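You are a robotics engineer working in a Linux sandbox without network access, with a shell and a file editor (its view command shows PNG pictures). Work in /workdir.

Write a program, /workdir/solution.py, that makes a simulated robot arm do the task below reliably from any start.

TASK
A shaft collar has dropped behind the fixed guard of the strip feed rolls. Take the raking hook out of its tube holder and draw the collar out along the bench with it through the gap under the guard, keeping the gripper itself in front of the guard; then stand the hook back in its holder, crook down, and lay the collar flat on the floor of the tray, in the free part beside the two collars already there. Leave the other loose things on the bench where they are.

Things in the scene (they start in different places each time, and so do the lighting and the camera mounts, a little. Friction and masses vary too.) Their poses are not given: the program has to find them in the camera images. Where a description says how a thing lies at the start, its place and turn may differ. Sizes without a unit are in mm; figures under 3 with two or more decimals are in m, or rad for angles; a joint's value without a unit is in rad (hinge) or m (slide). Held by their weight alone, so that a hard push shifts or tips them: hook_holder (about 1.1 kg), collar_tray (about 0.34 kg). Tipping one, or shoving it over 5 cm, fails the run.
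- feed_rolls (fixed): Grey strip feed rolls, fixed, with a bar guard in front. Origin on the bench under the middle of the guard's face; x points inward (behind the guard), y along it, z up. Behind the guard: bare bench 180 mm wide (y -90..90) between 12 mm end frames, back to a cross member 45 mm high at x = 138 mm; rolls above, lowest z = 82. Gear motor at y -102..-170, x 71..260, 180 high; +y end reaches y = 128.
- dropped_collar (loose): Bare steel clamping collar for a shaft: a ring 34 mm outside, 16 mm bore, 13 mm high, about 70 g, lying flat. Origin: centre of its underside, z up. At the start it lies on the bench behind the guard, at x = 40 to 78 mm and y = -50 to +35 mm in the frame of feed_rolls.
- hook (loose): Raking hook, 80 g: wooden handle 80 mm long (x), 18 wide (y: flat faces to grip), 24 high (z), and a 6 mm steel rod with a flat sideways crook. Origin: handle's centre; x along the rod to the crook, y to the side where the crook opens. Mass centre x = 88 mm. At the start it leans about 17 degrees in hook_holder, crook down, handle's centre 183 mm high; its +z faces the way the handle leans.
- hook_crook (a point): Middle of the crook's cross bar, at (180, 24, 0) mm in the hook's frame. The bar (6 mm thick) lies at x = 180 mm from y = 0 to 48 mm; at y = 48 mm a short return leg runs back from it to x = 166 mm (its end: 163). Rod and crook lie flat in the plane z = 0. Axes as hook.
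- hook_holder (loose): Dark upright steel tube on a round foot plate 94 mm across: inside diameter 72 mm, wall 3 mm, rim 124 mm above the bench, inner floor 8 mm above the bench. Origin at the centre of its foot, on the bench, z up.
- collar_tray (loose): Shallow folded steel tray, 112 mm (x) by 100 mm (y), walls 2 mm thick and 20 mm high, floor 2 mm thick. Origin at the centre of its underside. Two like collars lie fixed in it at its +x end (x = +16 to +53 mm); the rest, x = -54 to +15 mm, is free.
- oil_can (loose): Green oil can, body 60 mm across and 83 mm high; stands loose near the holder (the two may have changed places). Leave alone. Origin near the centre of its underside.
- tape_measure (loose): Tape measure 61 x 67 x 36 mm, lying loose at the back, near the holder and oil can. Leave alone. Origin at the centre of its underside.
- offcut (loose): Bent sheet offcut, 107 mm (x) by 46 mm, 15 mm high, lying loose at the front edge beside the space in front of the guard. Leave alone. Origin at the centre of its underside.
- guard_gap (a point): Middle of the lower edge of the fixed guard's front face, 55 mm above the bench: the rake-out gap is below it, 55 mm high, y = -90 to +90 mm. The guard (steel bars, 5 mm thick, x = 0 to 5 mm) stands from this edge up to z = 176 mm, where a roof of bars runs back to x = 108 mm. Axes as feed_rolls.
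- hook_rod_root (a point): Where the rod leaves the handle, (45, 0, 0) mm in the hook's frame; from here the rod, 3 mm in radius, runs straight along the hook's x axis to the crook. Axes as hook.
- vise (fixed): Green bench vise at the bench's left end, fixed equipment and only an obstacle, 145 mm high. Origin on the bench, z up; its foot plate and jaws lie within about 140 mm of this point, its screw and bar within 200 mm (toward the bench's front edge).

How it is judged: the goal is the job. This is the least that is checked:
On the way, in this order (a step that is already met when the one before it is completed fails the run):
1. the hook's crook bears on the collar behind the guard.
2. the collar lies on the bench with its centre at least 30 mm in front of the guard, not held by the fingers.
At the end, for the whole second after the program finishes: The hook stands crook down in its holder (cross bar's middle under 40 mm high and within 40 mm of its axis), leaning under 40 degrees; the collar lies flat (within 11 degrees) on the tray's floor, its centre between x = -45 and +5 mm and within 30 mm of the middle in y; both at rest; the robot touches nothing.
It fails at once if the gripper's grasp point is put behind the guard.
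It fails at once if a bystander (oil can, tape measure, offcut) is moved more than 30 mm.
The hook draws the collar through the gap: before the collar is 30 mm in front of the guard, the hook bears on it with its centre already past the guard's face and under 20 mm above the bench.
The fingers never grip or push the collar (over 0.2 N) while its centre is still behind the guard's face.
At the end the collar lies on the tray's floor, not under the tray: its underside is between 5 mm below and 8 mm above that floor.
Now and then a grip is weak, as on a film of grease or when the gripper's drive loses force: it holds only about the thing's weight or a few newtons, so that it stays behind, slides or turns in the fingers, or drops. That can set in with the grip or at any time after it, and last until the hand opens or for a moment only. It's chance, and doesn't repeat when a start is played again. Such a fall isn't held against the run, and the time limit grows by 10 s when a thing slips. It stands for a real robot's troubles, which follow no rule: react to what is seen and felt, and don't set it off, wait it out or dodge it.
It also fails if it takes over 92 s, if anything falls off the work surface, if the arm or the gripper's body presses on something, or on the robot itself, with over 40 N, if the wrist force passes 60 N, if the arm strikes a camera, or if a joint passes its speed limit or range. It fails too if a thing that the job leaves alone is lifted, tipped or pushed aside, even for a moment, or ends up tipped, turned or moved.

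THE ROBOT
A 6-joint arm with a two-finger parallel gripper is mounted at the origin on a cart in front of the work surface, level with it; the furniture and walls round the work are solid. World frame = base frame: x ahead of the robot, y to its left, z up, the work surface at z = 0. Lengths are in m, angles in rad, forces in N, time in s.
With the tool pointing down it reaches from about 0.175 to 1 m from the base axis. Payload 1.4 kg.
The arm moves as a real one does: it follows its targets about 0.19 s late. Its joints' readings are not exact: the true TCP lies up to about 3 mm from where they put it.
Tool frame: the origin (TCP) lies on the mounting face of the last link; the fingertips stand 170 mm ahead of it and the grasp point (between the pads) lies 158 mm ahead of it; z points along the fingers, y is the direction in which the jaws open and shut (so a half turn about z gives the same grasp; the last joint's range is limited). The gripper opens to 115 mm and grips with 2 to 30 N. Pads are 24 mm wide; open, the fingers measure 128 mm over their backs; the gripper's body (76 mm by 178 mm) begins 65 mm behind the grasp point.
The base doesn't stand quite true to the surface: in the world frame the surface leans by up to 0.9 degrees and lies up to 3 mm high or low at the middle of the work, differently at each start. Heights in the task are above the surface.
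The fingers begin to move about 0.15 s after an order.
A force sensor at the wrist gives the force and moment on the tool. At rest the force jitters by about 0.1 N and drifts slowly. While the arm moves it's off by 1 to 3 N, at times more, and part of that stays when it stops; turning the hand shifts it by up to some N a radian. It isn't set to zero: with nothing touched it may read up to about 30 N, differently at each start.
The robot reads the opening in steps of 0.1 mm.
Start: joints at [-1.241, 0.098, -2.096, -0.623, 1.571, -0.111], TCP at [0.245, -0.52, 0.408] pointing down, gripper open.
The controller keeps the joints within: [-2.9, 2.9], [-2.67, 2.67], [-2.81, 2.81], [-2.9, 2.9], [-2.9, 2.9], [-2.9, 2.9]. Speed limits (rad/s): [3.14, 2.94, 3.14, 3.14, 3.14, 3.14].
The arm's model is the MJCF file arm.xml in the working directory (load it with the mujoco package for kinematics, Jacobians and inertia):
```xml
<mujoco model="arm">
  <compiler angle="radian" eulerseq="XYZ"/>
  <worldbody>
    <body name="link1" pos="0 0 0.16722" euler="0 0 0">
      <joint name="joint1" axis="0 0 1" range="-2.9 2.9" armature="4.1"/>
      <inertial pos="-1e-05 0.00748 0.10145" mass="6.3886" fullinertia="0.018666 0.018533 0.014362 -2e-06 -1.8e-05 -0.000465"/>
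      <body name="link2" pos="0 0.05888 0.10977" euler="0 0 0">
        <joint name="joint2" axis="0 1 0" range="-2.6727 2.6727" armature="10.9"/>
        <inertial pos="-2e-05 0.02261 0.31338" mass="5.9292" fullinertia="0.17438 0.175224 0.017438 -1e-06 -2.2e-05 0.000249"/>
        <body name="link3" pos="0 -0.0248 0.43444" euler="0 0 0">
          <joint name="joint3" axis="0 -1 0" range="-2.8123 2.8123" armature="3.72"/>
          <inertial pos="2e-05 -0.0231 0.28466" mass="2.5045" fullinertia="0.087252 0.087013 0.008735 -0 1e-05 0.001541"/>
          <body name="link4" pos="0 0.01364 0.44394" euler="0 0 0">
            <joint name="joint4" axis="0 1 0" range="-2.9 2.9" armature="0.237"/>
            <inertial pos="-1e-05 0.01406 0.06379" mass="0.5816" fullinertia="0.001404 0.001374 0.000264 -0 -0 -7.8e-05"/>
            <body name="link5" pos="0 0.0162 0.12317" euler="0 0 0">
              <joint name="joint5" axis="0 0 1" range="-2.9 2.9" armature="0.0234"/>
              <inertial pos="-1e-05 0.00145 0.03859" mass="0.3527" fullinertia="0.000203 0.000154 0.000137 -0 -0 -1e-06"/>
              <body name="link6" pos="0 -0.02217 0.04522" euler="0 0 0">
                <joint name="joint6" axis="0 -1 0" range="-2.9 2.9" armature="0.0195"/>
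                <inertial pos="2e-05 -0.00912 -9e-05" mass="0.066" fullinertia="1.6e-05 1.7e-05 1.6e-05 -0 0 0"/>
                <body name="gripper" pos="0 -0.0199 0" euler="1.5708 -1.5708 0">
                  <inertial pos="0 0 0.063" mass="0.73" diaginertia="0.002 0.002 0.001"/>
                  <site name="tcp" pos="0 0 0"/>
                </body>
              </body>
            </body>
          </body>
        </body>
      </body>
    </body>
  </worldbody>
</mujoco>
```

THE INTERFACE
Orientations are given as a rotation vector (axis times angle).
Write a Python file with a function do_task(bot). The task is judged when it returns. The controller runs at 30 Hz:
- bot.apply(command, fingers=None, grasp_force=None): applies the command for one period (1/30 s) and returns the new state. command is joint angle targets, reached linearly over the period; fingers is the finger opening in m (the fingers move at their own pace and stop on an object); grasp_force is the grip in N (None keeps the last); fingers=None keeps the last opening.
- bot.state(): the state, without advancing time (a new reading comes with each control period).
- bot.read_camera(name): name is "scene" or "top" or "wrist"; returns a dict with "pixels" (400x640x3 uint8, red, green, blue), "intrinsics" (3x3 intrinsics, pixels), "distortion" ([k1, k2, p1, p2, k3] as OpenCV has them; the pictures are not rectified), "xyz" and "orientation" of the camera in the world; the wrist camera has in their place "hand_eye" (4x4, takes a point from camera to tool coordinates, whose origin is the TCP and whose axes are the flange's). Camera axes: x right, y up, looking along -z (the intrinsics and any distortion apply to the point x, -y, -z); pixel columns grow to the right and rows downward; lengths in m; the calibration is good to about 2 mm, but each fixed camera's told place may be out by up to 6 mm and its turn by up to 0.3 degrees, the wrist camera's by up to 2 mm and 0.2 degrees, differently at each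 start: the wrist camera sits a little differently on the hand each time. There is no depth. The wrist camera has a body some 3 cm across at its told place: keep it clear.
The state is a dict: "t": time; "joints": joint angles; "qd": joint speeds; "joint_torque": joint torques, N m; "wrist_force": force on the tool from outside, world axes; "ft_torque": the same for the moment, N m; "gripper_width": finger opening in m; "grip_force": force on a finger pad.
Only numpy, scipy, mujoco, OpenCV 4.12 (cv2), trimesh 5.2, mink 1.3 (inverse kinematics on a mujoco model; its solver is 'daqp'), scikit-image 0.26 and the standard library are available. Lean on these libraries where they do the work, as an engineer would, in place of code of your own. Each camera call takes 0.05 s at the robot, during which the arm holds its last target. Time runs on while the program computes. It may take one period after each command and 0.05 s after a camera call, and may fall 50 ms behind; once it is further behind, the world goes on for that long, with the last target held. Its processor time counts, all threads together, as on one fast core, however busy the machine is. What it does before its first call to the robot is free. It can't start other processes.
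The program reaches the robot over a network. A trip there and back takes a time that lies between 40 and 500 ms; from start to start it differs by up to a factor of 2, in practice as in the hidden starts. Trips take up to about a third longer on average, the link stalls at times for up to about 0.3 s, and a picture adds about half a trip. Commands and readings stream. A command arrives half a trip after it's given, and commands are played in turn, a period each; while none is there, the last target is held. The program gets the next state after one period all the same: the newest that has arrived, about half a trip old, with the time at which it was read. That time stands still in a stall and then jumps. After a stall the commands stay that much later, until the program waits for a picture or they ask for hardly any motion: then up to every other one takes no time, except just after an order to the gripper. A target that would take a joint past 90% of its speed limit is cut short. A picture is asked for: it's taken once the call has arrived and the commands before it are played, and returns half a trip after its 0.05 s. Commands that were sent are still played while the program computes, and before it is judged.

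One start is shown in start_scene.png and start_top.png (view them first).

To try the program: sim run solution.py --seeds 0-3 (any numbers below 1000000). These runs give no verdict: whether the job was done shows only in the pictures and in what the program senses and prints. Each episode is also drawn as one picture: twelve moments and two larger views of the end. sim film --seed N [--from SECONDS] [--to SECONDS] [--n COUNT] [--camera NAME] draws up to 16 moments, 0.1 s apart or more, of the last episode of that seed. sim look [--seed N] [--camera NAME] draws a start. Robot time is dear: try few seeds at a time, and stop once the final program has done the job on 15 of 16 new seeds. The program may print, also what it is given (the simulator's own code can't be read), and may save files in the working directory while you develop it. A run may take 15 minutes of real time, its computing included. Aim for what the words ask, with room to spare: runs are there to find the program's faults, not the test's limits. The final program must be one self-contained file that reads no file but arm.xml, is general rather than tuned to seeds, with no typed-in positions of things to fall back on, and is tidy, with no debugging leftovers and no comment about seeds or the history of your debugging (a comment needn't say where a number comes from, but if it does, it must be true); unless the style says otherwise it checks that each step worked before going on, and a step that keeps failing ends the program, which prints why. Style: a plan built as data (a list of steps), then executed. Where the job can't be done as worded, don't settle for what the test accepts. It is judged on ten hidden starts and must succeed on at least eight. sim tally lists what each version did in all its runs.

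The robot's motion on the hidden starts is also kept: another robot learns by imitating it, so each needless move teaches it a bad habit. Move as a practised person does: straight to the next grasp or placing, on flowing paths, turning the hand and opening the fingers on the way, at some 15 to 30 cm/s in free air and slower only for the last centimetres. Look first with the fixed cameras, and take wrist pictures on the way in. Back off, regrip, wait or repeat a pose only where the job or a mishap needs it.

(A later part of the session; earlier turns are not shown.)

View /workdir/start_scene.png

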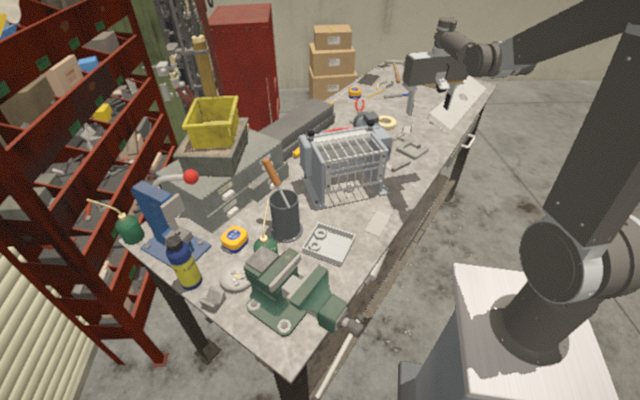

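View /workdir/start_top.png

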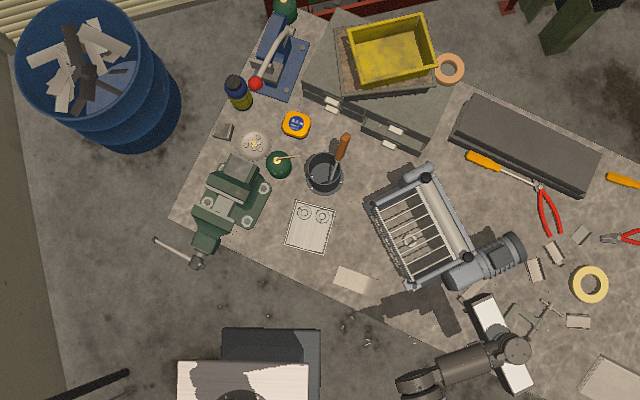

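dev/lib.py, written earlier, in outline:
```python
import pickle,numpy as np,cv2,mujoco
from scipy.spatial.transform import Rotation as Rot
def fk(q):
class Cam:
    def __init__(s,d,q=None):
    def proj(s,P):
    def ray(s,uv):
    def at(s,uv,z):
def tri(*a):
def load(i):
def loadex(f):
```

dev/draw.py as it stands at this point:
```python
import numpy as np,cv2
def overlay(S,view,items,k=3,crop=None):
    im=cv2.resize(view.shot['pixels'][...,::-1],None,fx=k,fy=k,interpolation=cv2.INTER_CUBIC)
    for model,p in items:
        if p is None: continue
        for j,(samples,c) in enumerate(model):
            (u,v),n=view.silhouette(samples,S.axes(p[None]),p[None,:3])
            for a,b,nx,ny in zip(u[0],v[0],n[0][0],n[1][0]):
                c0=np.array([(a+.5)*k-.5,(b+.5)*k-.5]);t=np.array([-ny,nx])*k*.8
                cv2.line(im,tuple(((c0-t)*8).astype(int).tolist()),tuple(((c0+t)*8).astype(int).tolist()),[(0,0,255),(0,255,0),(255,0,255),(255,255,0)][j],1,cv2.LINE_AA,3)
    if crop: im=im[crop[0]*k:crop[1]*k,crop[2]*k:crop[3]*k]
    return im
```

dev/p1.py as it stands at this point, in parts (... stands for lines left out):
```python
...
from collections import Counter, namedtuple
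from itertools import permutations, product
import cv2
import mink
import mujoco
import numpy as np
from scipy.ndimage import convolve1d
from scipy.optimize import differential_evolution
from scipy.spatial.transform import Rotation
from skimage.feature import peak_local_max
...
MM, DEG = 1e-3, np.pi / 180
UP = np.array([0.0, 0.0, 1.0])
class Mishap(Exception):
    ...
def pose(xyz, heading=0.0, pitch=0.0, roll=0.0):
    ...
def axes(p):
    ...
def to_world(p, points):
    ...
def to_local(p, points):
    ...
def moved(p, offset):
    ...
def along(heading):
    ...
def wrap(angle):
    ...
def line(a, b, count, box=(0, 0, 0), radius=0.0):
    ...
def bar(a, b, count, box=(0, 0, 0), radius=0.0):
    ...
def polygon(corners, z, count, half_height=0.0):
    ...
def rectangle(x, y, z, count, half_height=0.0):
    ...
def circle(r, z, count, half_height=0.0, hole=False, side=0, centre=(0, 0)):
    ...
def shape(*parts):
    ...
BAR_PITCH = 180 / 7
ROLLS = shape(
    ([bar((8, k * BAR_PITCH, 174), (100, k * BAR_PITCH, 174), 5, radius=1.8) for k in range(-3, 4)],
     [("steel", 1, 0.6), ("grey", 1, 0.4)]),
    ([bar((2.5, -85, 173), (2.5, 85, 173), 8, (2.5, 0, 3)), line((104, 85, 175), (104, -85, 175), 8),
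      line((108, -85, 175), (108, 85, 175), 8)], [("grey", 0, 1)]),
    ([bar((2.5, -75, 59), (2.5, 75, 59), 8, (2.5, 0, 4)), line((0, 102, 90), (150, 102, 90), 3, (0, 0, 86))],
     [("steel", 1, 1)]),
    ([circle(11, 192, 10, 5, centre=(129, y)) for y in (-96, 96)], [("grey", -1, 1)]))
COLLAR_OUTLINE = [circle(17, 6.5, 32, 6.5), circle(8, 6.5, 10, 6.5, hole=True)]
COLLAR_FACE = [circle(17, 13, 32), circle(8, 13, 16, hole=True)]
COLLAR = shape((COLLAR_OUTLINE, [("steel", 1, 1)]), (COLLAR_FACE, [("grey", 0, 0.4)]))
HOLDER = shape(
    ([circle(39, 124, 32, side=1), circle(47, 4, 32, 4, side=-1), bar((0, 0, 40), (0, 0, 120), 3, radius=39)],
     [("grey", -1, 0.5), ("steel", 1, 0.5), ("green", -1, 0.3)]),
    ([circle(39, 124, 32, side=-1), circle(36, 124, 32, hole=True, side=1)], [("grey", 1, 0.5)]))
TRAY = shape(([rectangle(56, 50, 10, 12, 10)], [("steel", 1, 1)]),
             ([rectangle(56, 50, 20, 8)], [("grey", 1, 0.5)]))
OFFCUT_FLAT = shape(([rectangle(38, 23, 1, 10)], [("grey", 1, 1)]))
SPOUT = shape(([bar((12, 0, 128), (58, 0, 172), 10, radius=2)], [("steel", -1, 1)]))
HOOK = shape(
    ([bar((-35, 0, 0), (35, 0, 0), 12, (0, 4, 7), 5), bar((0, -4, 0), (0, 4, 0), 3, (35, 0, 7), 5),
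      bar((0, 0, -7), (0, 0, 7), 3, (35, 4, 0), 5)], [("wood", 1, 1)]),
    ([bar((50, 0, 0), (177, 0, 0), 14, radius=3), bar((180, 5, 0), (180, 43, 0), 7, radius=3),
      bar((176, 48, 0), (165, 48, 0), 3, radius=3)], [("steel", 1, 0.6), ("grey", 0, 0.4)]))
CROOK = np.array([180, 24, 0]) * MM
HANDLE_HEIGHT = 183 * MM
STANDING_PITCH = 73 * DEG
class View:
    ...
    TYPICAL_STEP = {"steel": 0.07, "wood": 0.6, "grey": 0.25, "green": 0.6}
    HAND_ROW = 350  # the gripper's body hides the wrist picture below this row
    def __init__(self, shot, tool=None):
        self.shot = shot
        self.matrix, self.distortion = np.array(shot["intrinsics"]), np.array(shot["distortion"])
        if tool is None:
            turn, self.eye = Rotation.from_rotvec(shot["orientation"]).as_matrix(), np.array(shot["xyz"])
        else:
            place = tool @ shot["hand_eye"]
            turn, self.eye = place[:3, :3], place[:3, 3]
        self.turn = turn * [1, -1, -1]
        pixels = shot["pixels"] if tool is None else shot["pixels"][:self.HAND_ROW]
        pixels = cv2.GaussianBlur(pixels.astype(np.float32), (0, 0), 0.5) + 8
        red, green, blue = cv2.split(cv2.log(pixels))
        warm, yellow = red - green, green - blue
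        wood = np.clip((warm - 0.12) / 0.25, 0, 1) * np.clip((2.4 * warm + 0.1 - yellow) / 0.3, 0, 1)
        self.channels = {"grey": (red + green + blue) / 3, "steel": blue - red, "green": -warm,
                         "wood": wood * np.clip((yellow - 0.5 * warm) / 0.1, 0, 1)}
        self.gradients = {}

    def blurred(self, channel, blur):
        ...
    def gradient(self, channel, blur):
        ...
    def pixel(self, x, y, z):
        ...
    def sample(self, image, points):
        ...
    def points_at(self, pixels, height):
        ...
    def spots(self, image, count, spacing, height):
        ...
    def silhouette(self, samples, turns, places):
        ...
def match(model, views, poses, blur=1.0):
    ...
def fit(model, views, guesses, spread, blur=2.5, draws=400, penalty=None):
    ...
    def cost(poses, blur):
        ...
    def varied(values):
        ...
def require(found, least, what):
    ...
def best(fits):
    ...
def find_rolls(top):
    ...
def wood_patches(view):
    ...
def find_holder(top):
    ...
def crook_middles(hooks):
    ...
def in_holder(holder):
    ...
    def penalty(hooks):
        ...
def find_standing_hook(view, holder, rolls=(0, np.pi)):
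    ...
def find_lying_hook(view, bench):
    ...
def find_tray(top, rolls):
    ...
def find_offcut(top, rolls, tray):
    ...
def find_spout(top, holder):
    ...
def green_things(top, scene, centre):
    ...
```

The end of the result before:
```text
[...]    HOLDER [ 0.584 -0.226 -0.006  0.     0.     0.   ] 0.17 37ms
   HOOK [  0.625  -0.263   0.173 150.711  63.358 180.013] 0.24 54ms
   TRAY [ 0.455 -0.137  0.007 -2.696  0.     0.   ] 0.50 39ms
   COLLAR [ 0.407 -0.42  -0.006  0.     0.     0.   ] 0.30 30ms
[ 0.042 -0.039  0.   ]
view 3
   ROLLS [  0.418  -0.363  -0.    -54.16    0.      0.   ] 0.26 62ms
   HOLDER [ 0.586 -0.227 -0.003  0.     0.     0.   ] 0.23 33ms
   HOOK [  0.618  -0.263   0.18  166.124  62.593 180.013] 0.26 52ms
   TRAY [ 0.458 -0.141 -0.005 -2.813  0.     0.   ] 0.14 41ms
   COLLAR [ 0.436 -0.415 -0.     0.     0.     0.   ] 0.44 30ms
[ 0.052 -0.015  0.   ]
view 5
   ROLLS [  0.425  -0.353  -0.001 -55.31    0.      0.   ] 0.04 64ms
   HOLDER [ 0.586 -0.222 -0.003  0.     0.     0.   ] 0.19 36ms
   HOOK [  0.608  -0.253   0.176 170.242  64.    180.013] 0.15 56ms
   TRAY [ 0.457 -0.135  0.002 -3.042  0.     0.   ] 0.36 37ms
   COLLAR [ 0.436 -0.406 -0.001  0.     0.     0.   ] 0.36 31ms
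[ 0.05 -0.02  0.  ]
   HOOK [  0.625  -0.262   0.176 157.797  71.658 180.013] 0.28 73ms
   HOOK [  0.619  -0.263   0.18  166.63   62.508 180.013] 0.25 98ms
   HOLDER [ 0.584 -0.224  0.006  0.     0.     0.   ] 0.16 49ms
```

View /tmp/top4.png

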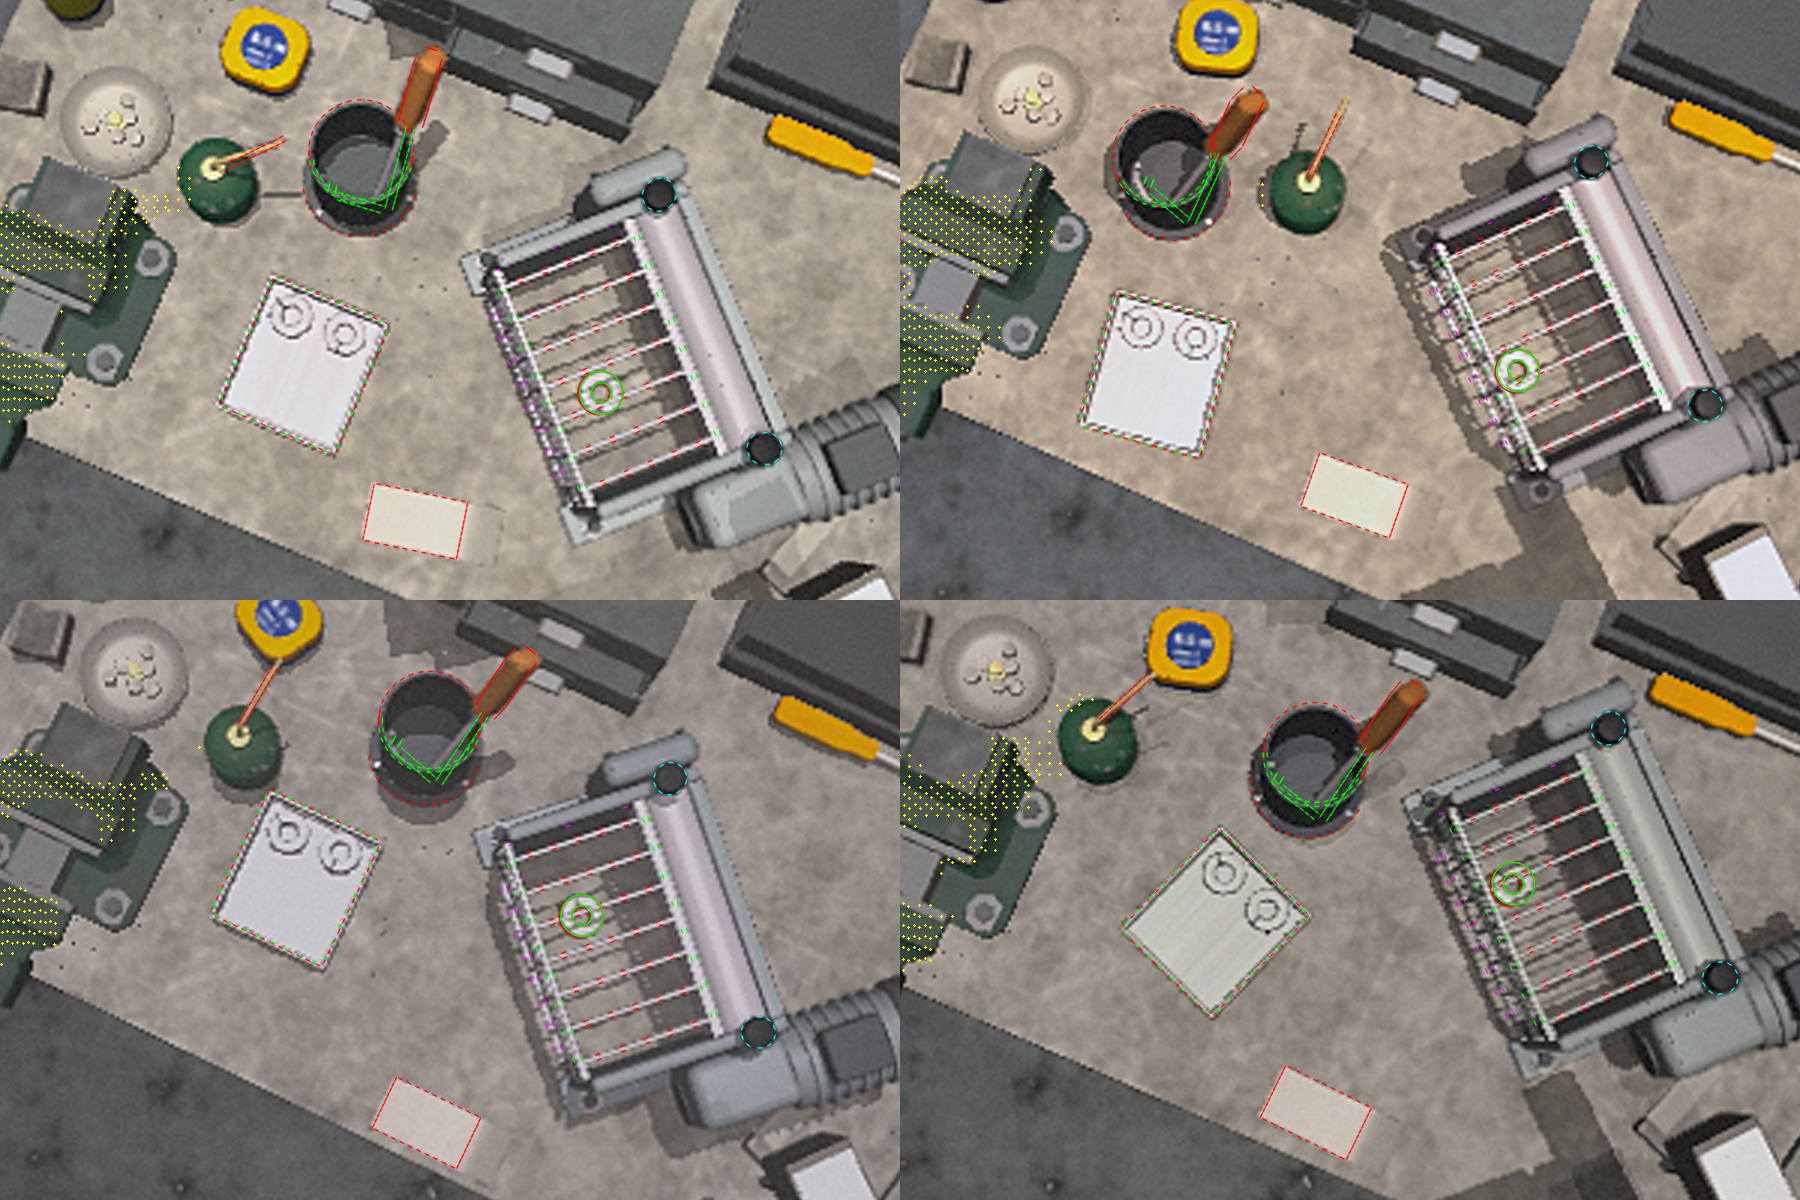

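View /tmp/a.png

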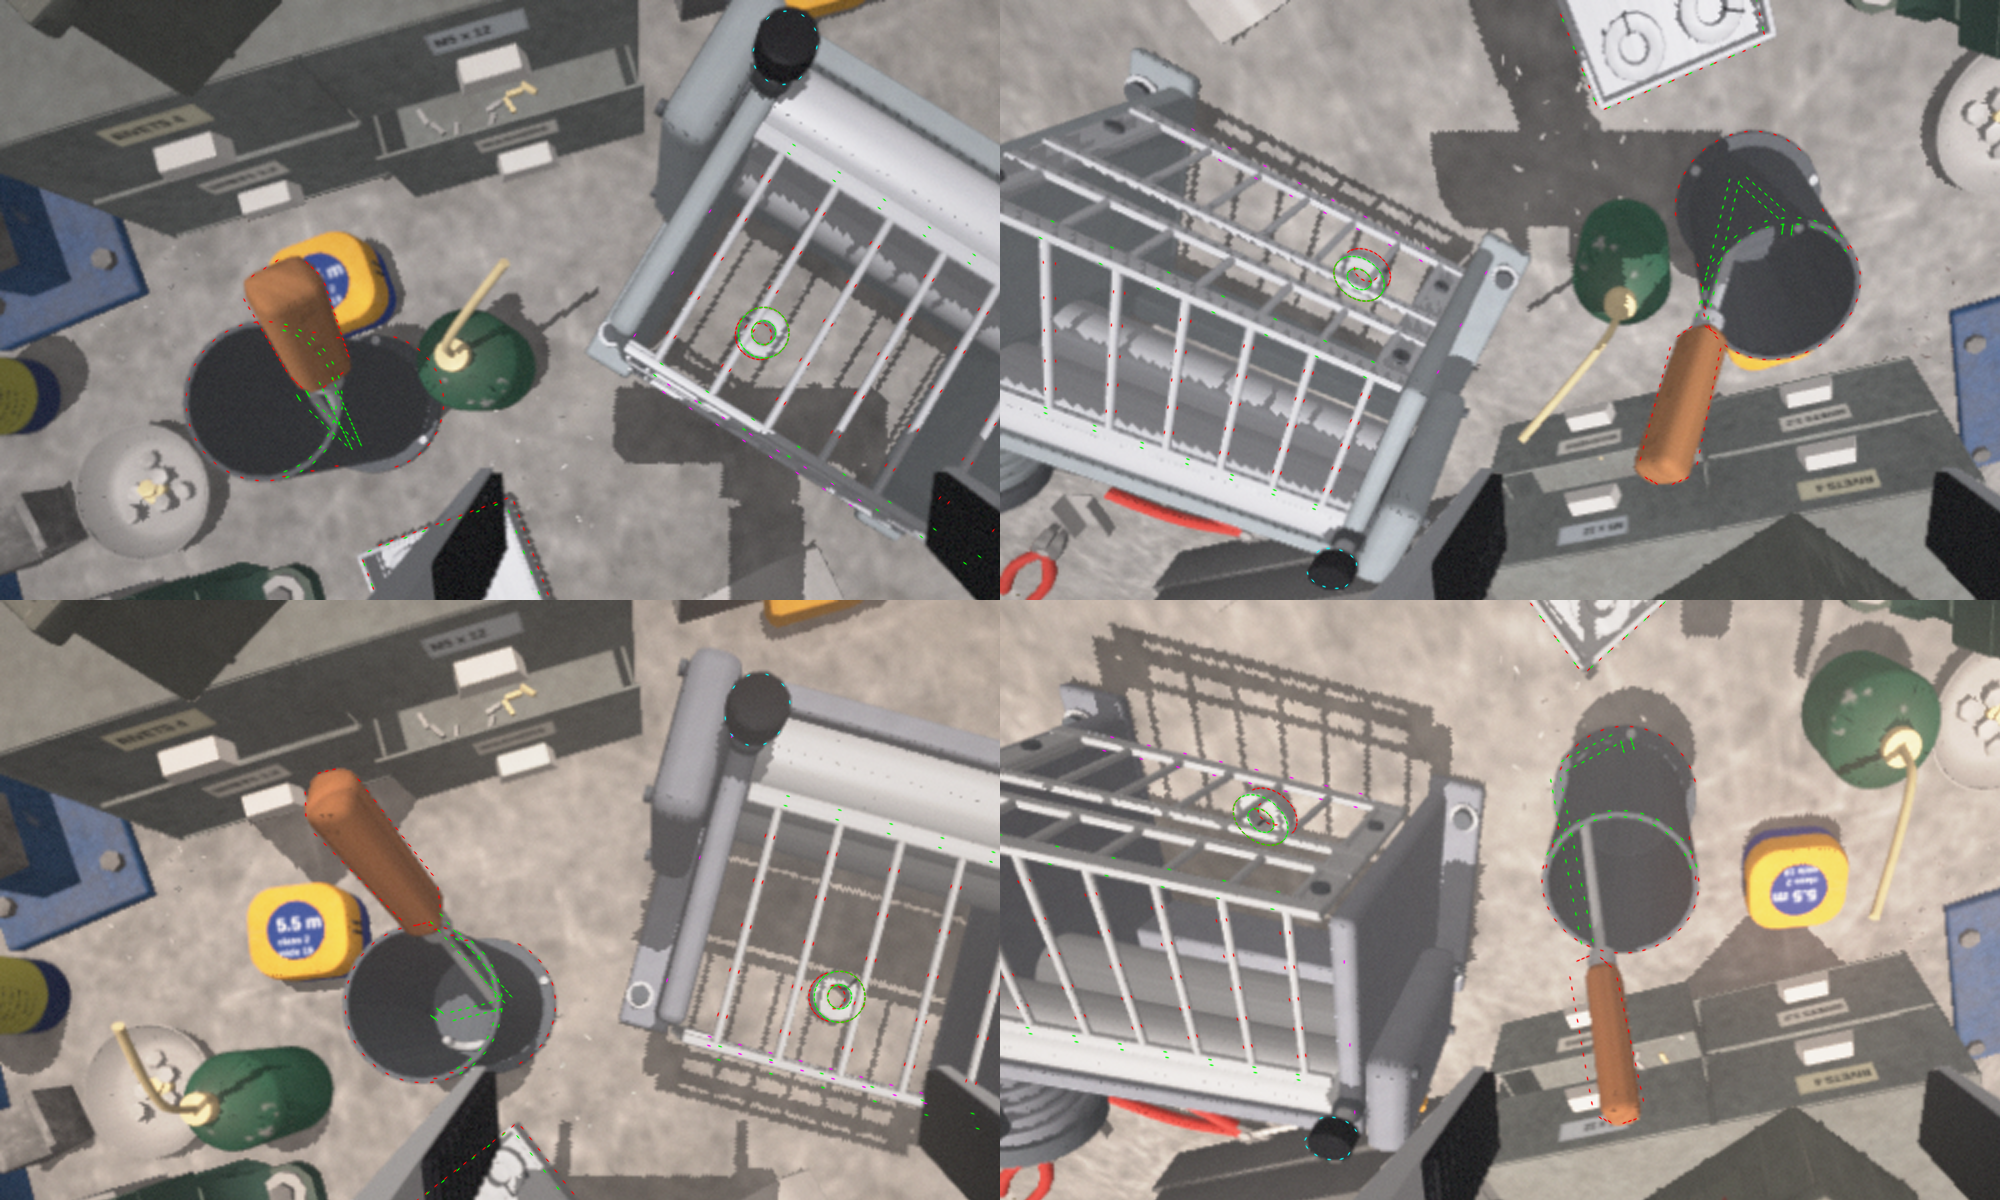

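```bash
cd /workdir; cat > /tmp/m2.py <<'E'
import sys,time,pickle;sys.path.insert(0,'/workdir/dev')
from p1 import *;import lib
rows=[]
for fn in(3861,4033):
    out,log=pickle.load(open(f'data/ex_{fn}.pkl','rb'));W=[View(d,lib.fk(q)) for d,q in out[2:]]
    a=[];b=[]
    for i in(1,2,3):
        w=W[i];c=wood_patches(w)[0].mean(0).astype(int);sl=np.s_[c[1]-60:c[1]+60,c[0]-60:c[0]+60]
        a.append(cv2.resize(w.shot['pixels'][sl][...,::-1],None,fx=5,fy=5,interpolation=cv2.INTER_CUBIC))
        if fn==4033:b.append(cv2.cvtColor(cv2.resize((w.channels['wood'][sl]*255).astype('u1'),None,fx=5,fy=5,interpolation=cv2.INTER_CUBIC),cv2.COLOR_GRAY2BGR))
    rows.append(np.hstack(a))
cv2.imwrite('/tmp/a.png',np.vstack(rows+[np.hstack(b)]))
E
python /tmp/m2.py
```

View /tmp/a.png

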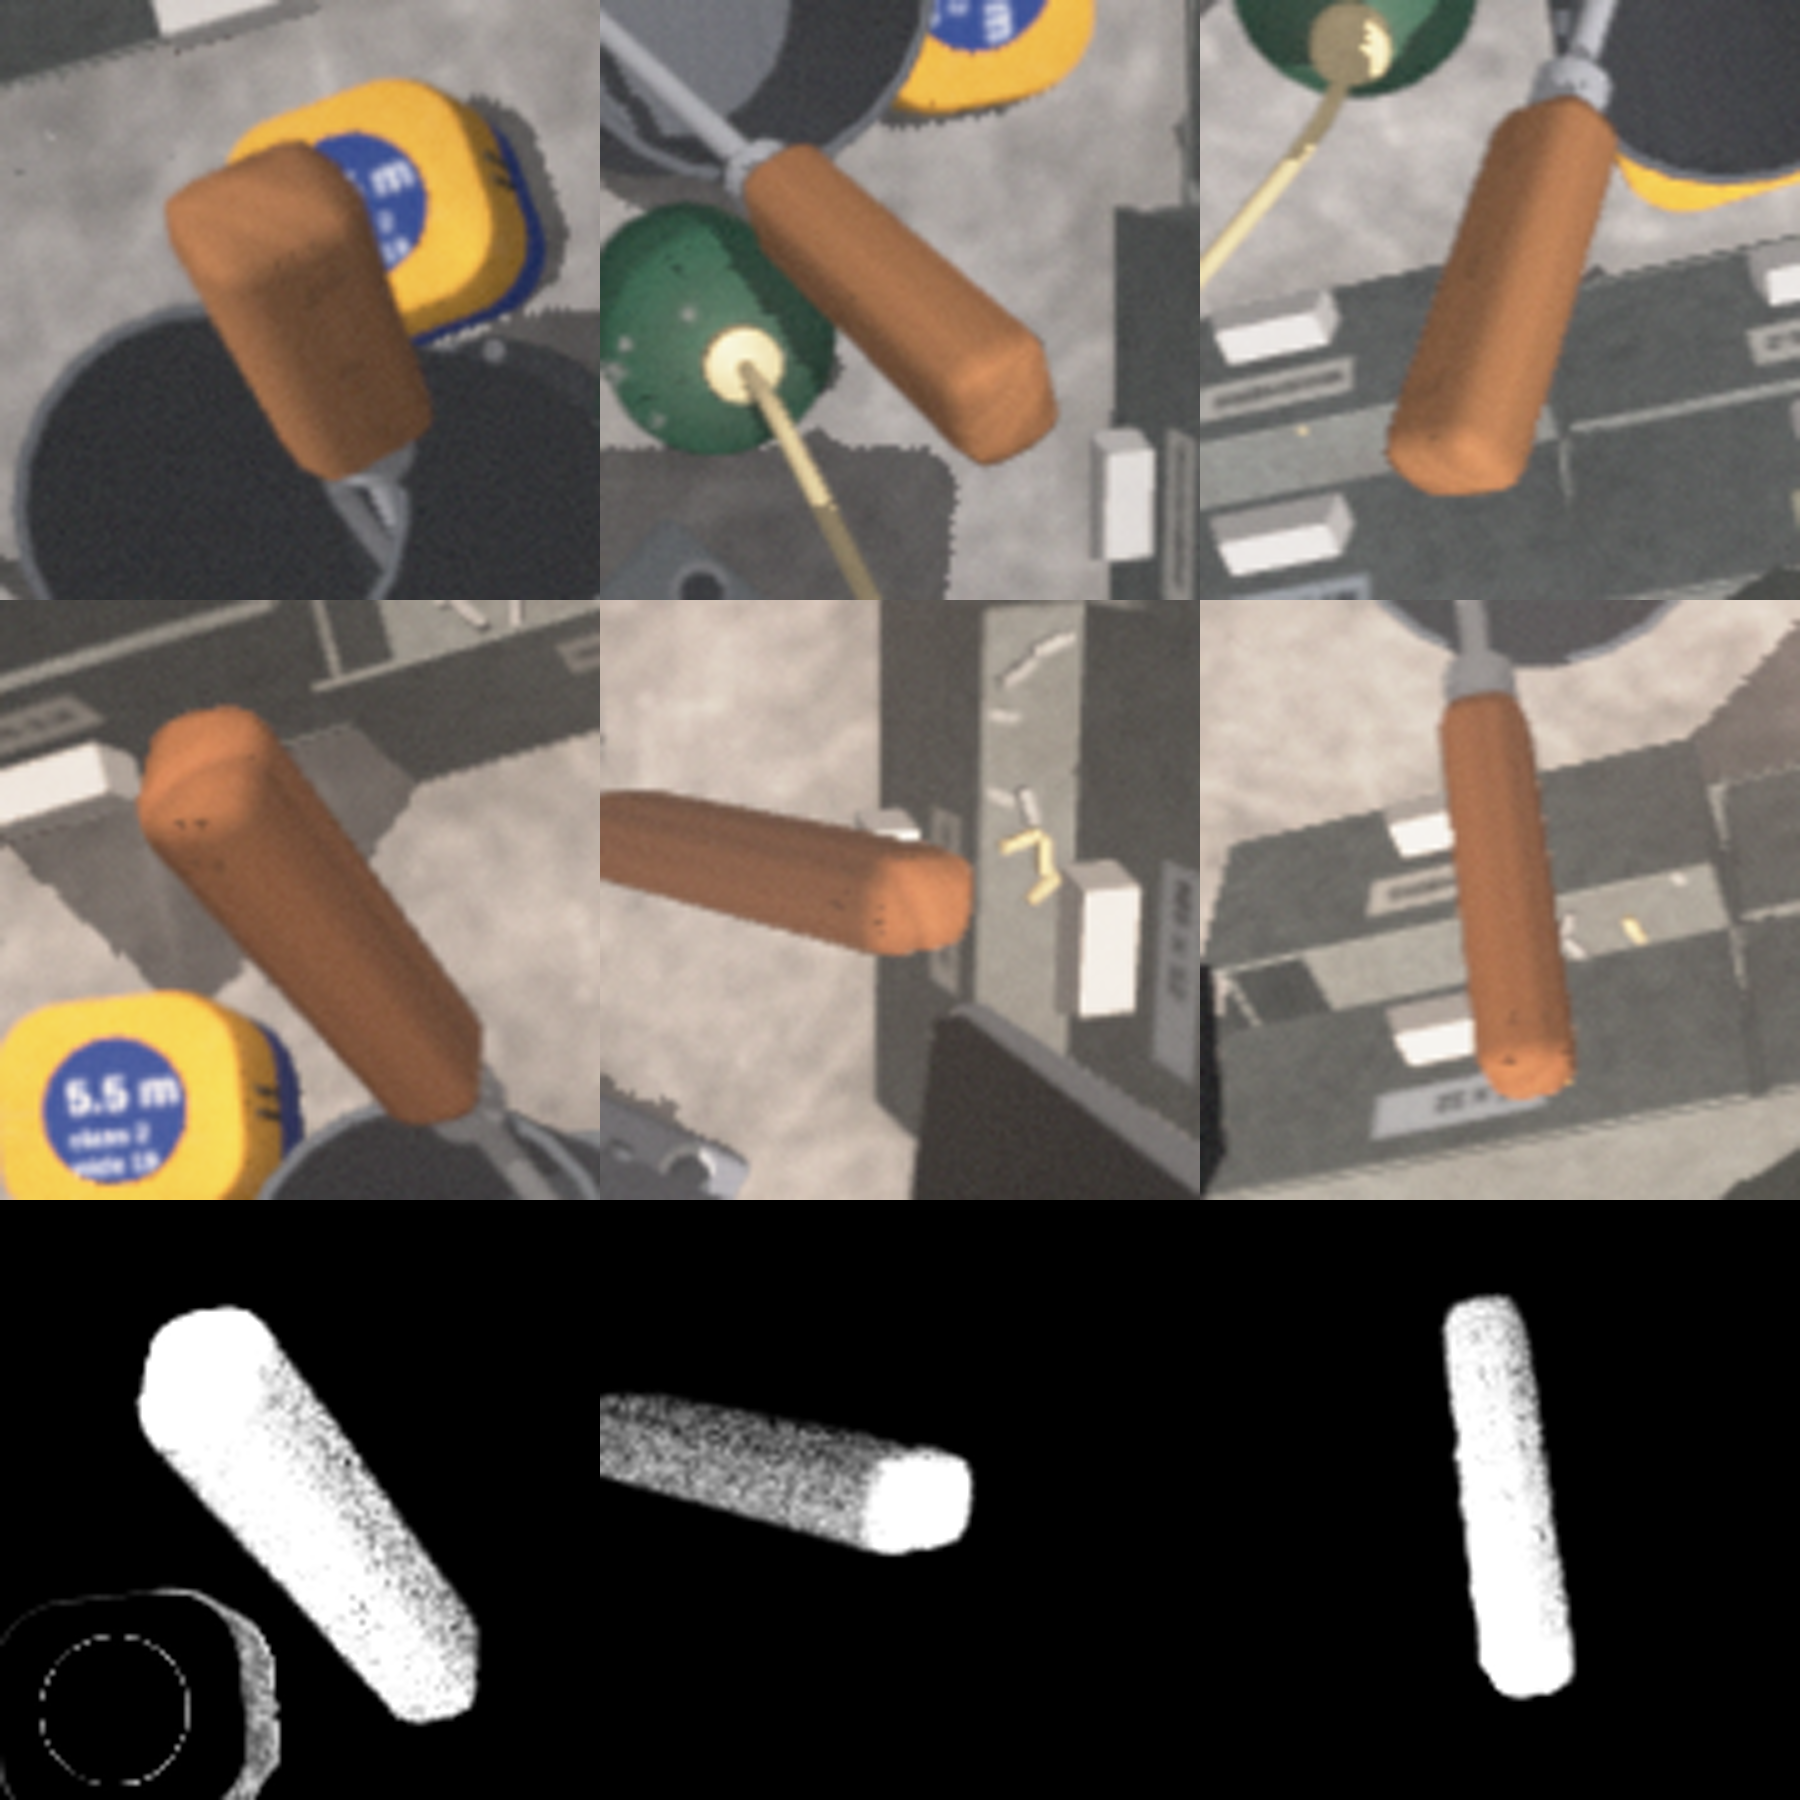

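```bash
cd /workdir; python - <<'E'
s=open('dev/p1.py').read()
def rep(a,b):
    global s
    assert a in s,a
    s=s.replace(a,b)
rep("np.clip((warm - 0.12) / 0.25, 0, 1) * np.clip((2.4 * warm + 0.1 - yellow) / 0.3, 0, 1)","np.clip((warm - 0.1) / 0.27, 0, 1) * np.clip((2.1 * warm + 0.15 - yellow) / 0.3, 0, 1)")
rep("(yellow - 0.5 * warm) / 0.1","(yellow - 0.25 * warm) / 0.06")
open('dev/p1.py','w').write(s)
E
cat > /tmp/m2.py <<'E'
import sys,time,pickle;sys.path.insert(0,'/workdir/dev')
import p1 as S;from p1 import *;import lib;from draw import *
from scipy.optimize import minimize
np.set_printoptions(precision=3,suppress=True,linewidth=150)
def mk(s):
    a,b,r,xf,af,bf,xb,rb=s
    return shape(([bar((-30,0,0),(26,0,0),10,(0,a-r,b-r),r),
     line((xf-2,-3,0),(xf-2,3,0),2,(0,0,bf-2),2),line((xf-2,3,0),(xf-2,-3,0),2,(0,0,bf-2),2),
     bar((xb+rb,-3,0),(xb+rb,3,0),2,(0,0,b-rb),rb),bar((xb+rb,0,-4),(xb+rb,0,4),2,(0,a-rb,0),rb)],[("wood",1,1)]),
     ([bar((50,0,0),(110,0,0),8,radius=3)],[("grey",1,1)]))
V=[];P=[]
for fn,g in((3861,[.625,-.222,.181,103*DEG,71*DEG,np.pi]),(4033,[.624,-.262,.182,155*DEG,71*DEG,np.pi])):
    out,log=pickle.load(open(f'data/ex_{fn}.pkl','rb'));V.append([View(d,lib.fk(q)) for d,q in out[3:6]]);P.append(np.array(g))
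s0=np.array([8.5,11.5,5,38,6,7,-40,7])
def poses(x,k,i):
    return P[k]+np.r_[x[8+5*k:11+5*k]*MM+x[18+9*k+3*i:21+9*k+3*i]*MM,x[11+5*k:13+5*k]*DEG,0]
def c(x,bl):
    m=mk(x[:8]);return -sum(match(m,[V[k][i]],poses(x,k,i),bl)[0] for k in(0,1) for i in range(3))+.002*(x[18:]**2).sum()
x=np.r_[s0,np.zeros(28)]
for bl in(4.,2.,1.):
    r=minimize(c,x,args=(bl,),method='L-BFGS-B',options=dict(eps=.15,maxiter=60));x=r.x;print(r.fun,x)
ims=[]
for k in(0,1):
  for i in range(3):
    w=V[k][i];cc=wood_patches(w)[0].mean(0).astype(int);ims.append(overlay(S,w,[(mk(x[:8]),poses(x,k,i))],4,(cc[1]-70,cc[1]+70,cc[0]-70,cc[0]+70)));print(poses(x,k,i)*[1,1,1,57.3,57.3,1])
cv2.imwrite('/tmp/a.png',np.vstack([np.hstack(ims[:3]),np.hstack(ims[3:])]))
E
OMP_NUM_THREADS=1 python /tmp/m2.py
```

View /tmp/a.png

```text
-3.4408031547876887 [  8.085  11.253   4.877  26.964   6.     13.667 -42.738   2.921  -3.38    2.787  -1.187  -7.263  -9.65   -4.452   0.946  -7.903   1.806  -9.256
  -0.747  -0.067  -0.541  -0.088  -0.388  -0.203  -0.038   0.008  -0.246  -0.392  -0.863  -0.339   0.46    0.578  -0.441  -0.447   0.157  -0.387]
-3.5122729735355955 [  7.977  11.028   4.165  27.433   6.     13.269 -43.073   2.506  -3.409   3.19   -1.826  -5.783  -9.794  -3.874   0.847  -7.613   1.727  -9.619
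  -0.977  -0.377  -0.635   0.166   0.13   -0.128   0.269   0.177  -0.258  -0.072  -0.455   0.217   0.454   0.363  -0.506  -0.339  -0.164  -0.281]
-3.4078265684657962 [  7.698  10.837   3.174  28.342   6.     12.88  -44.114   2.944  -3.253   3.382  -2.365  -5.7    -7.753  -3.764   0.767  -8.168   1.867  -9.219
  -0.633  -0.936  -0.573   0.138   0.145   0.183   0.277   0.73   -0.414  -0.21   -0.199   0.493   0.449   0.138  -0.856  -0.339  -0.219  -0.445]
[ 0.621 -0.22   0.178 97.307 63.252  3.142]
[ 0.622 -0.218  0.179 97.307 63.252  3.142]
[ 0.622 -0.218  0.178 97.307 63.252  3.142]
[  0.62   -0.261   0.174 156.879  61.785   3.142]
[  0.621  -0.261   0.173 156.879  61.785   3.142]
[  0.62   -0.261   0.173 156.879  61.785   3.142]
```

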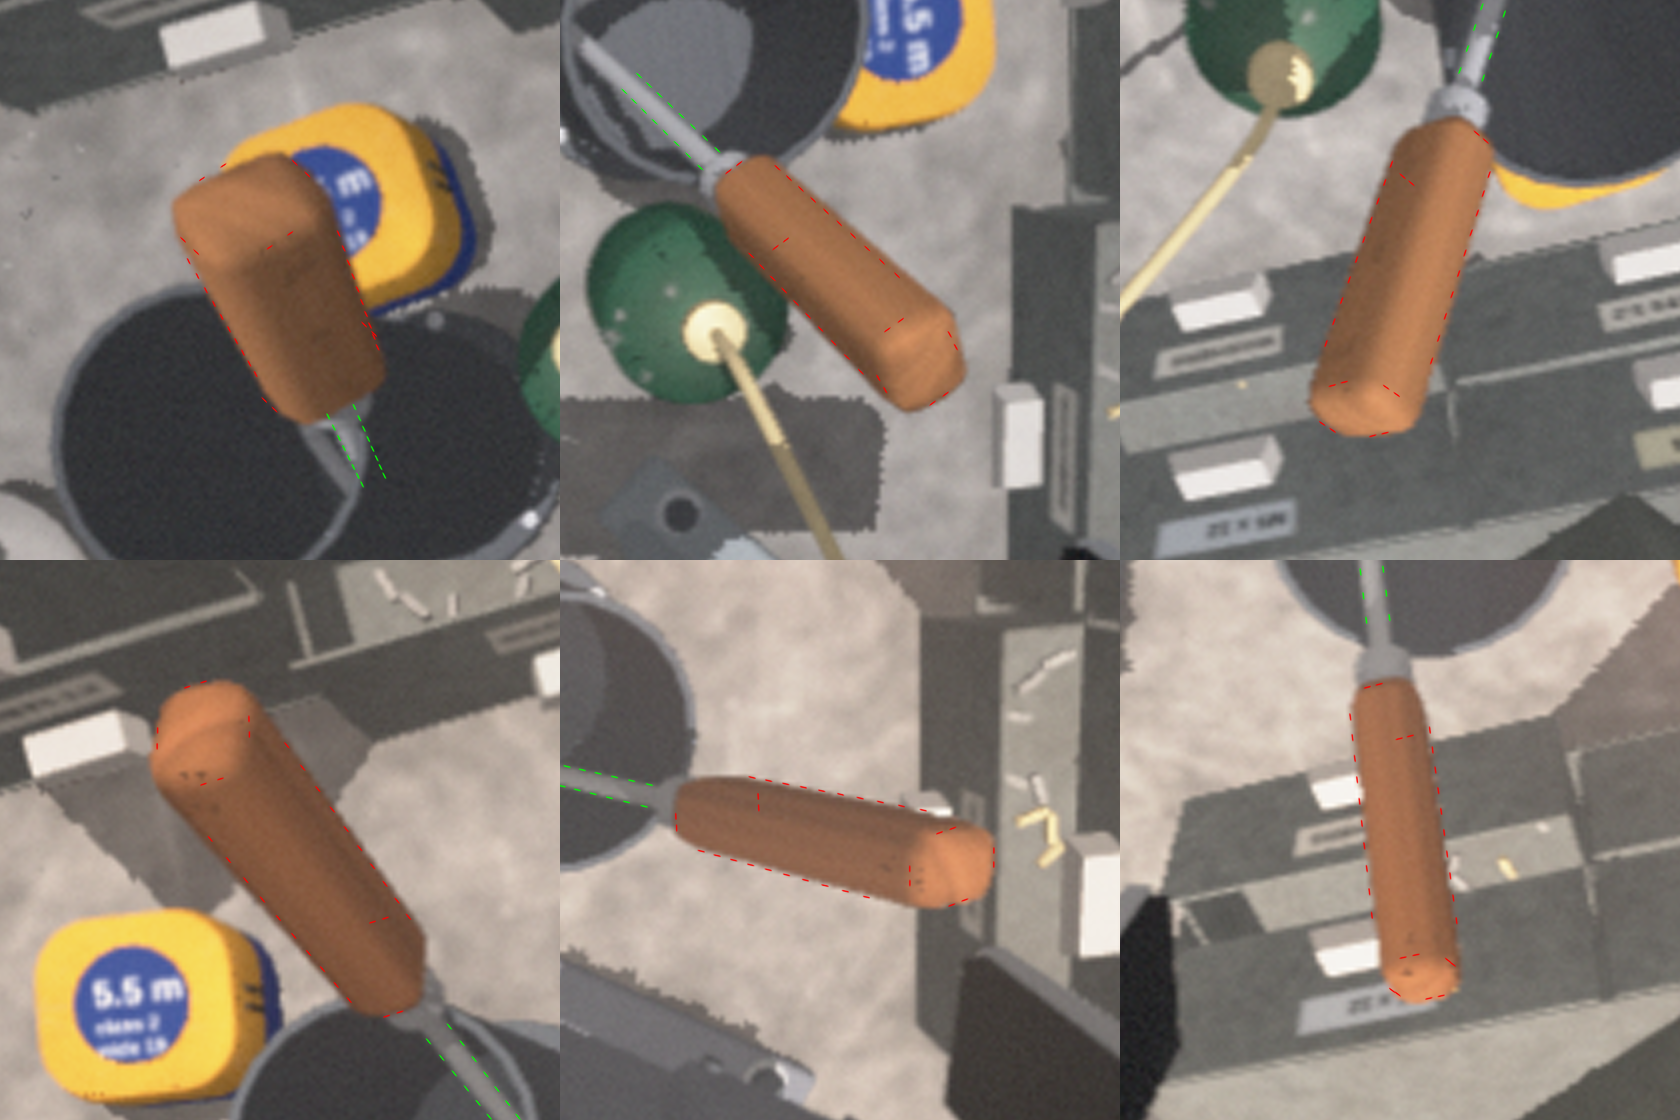

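```bash
cd /workdir; cat > /tmp/m2.py <<'E'
import sys,time,pickle;sys.path.insert(0,'/workdir/dev')
import p1 as S;from p1 import *;import lib;from draw import *
np.set_printoptions(precision=3,suppress=True,linewidth=150)
m=shape(([bar((-32,0,0),(28,0,0),10,(0,4,7),4.3),bar((-35,-3,0),(35,3,0),1)[:0],
     line((37,-3,0),(37,3,0),2,(0,0,5),2),line((37,3,0),(37,-3,0),2,(0,0,5),2),
     bar((-34,-3,0),(-34,3,0),2,(0,0,6),5),bar((-34,0,-4),(-34,0,4),2,(0,3,0),5)],[("wood",1,1)]),
     ([bar((50,0,0),(177,0,0),14,radius=3),bar((180,5,0),(180,43,0),8,radius=3)],[("grey",1,1)]))
ims=[]
for fn,g,h in((3861,[.625,-.222,.181,103*DEG,68*DEG,np.pi],[.637,-.166,0]),(4033,[.624,-.262,.182,155*DEG,68*DEG,np.pi],[.585,-.224,0])):
    out,log=pickle.load(open(f'data/ex_{fn}.pkl','rb'));V=[View(d,lib.fk(q)) for d,q in out[3:6]];V.append(View(*[out[6][0],lib.fk(out[6][1])]))
    cost=lambda x:-match(m,V[:3],x.T,1.5)
    g=np.array(g);sp=np.array([.01,.01,.012,.9,.2,.9])
    r=differential_evolution(cost,list(zip(g-sp,g+sp)),vectorized=True,updating='deferred',popsize=30,maxiter=200,tol=1e-4,polish=False,rng=0);p=r.x
    print(r.fun,p*[1,1,1,57.3,57.3,57.3]);print(axes(p).T);print((to_world(p,np.array([[180,0,0],[180,48,0],[60,0,0]])*MM)-h)*1e3)
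    for w in V:
        cc=np.array(w.pixel(*((to_world(p,[.07,.01,0])-w.eye)@w.turn))).astype(int).clip(90,None);ims.append(overlay(S,w,[(m,p)],3,(cc[1]-90,cc[1]+90,cc[0]-90,cc[0]+90)))
cv2.imwrite('/tmp/a.png',np.vstack([np.hstack(ims[:4]),np.hstack(ims[4:])]))
E
OMP_NUM_THREADS=1 python /tmp/m2.py
```

View /tmp/a.png

```text
-0.42096537351608276 [  0.623  -0.222   0.182  97.533  63.474 184.08 ]
[[-0.059  0.443 -0.895]
 [ 0.997  0.068 -0.032]
 [ 0.047 -0.894 -0.446]]
[[-24.649  24.028  21.242]
 [ 23.216  27.279  19.722]
 [-17.629 -29.111 128.606]]
-0.46051767468452454 [  0.623  -0.262   0.18  157.47   63.305 192.43 ]
[[-0.415  0.172 -0.893]
 [ 0.552  0.828 -0.097]
 [ 0.723 -0.533 -0.439]]
[[-37.003  -6.892  18.848]
 [-10.517  32.87   14.211]
 [ 12.795 -27.562 126.053]]
```

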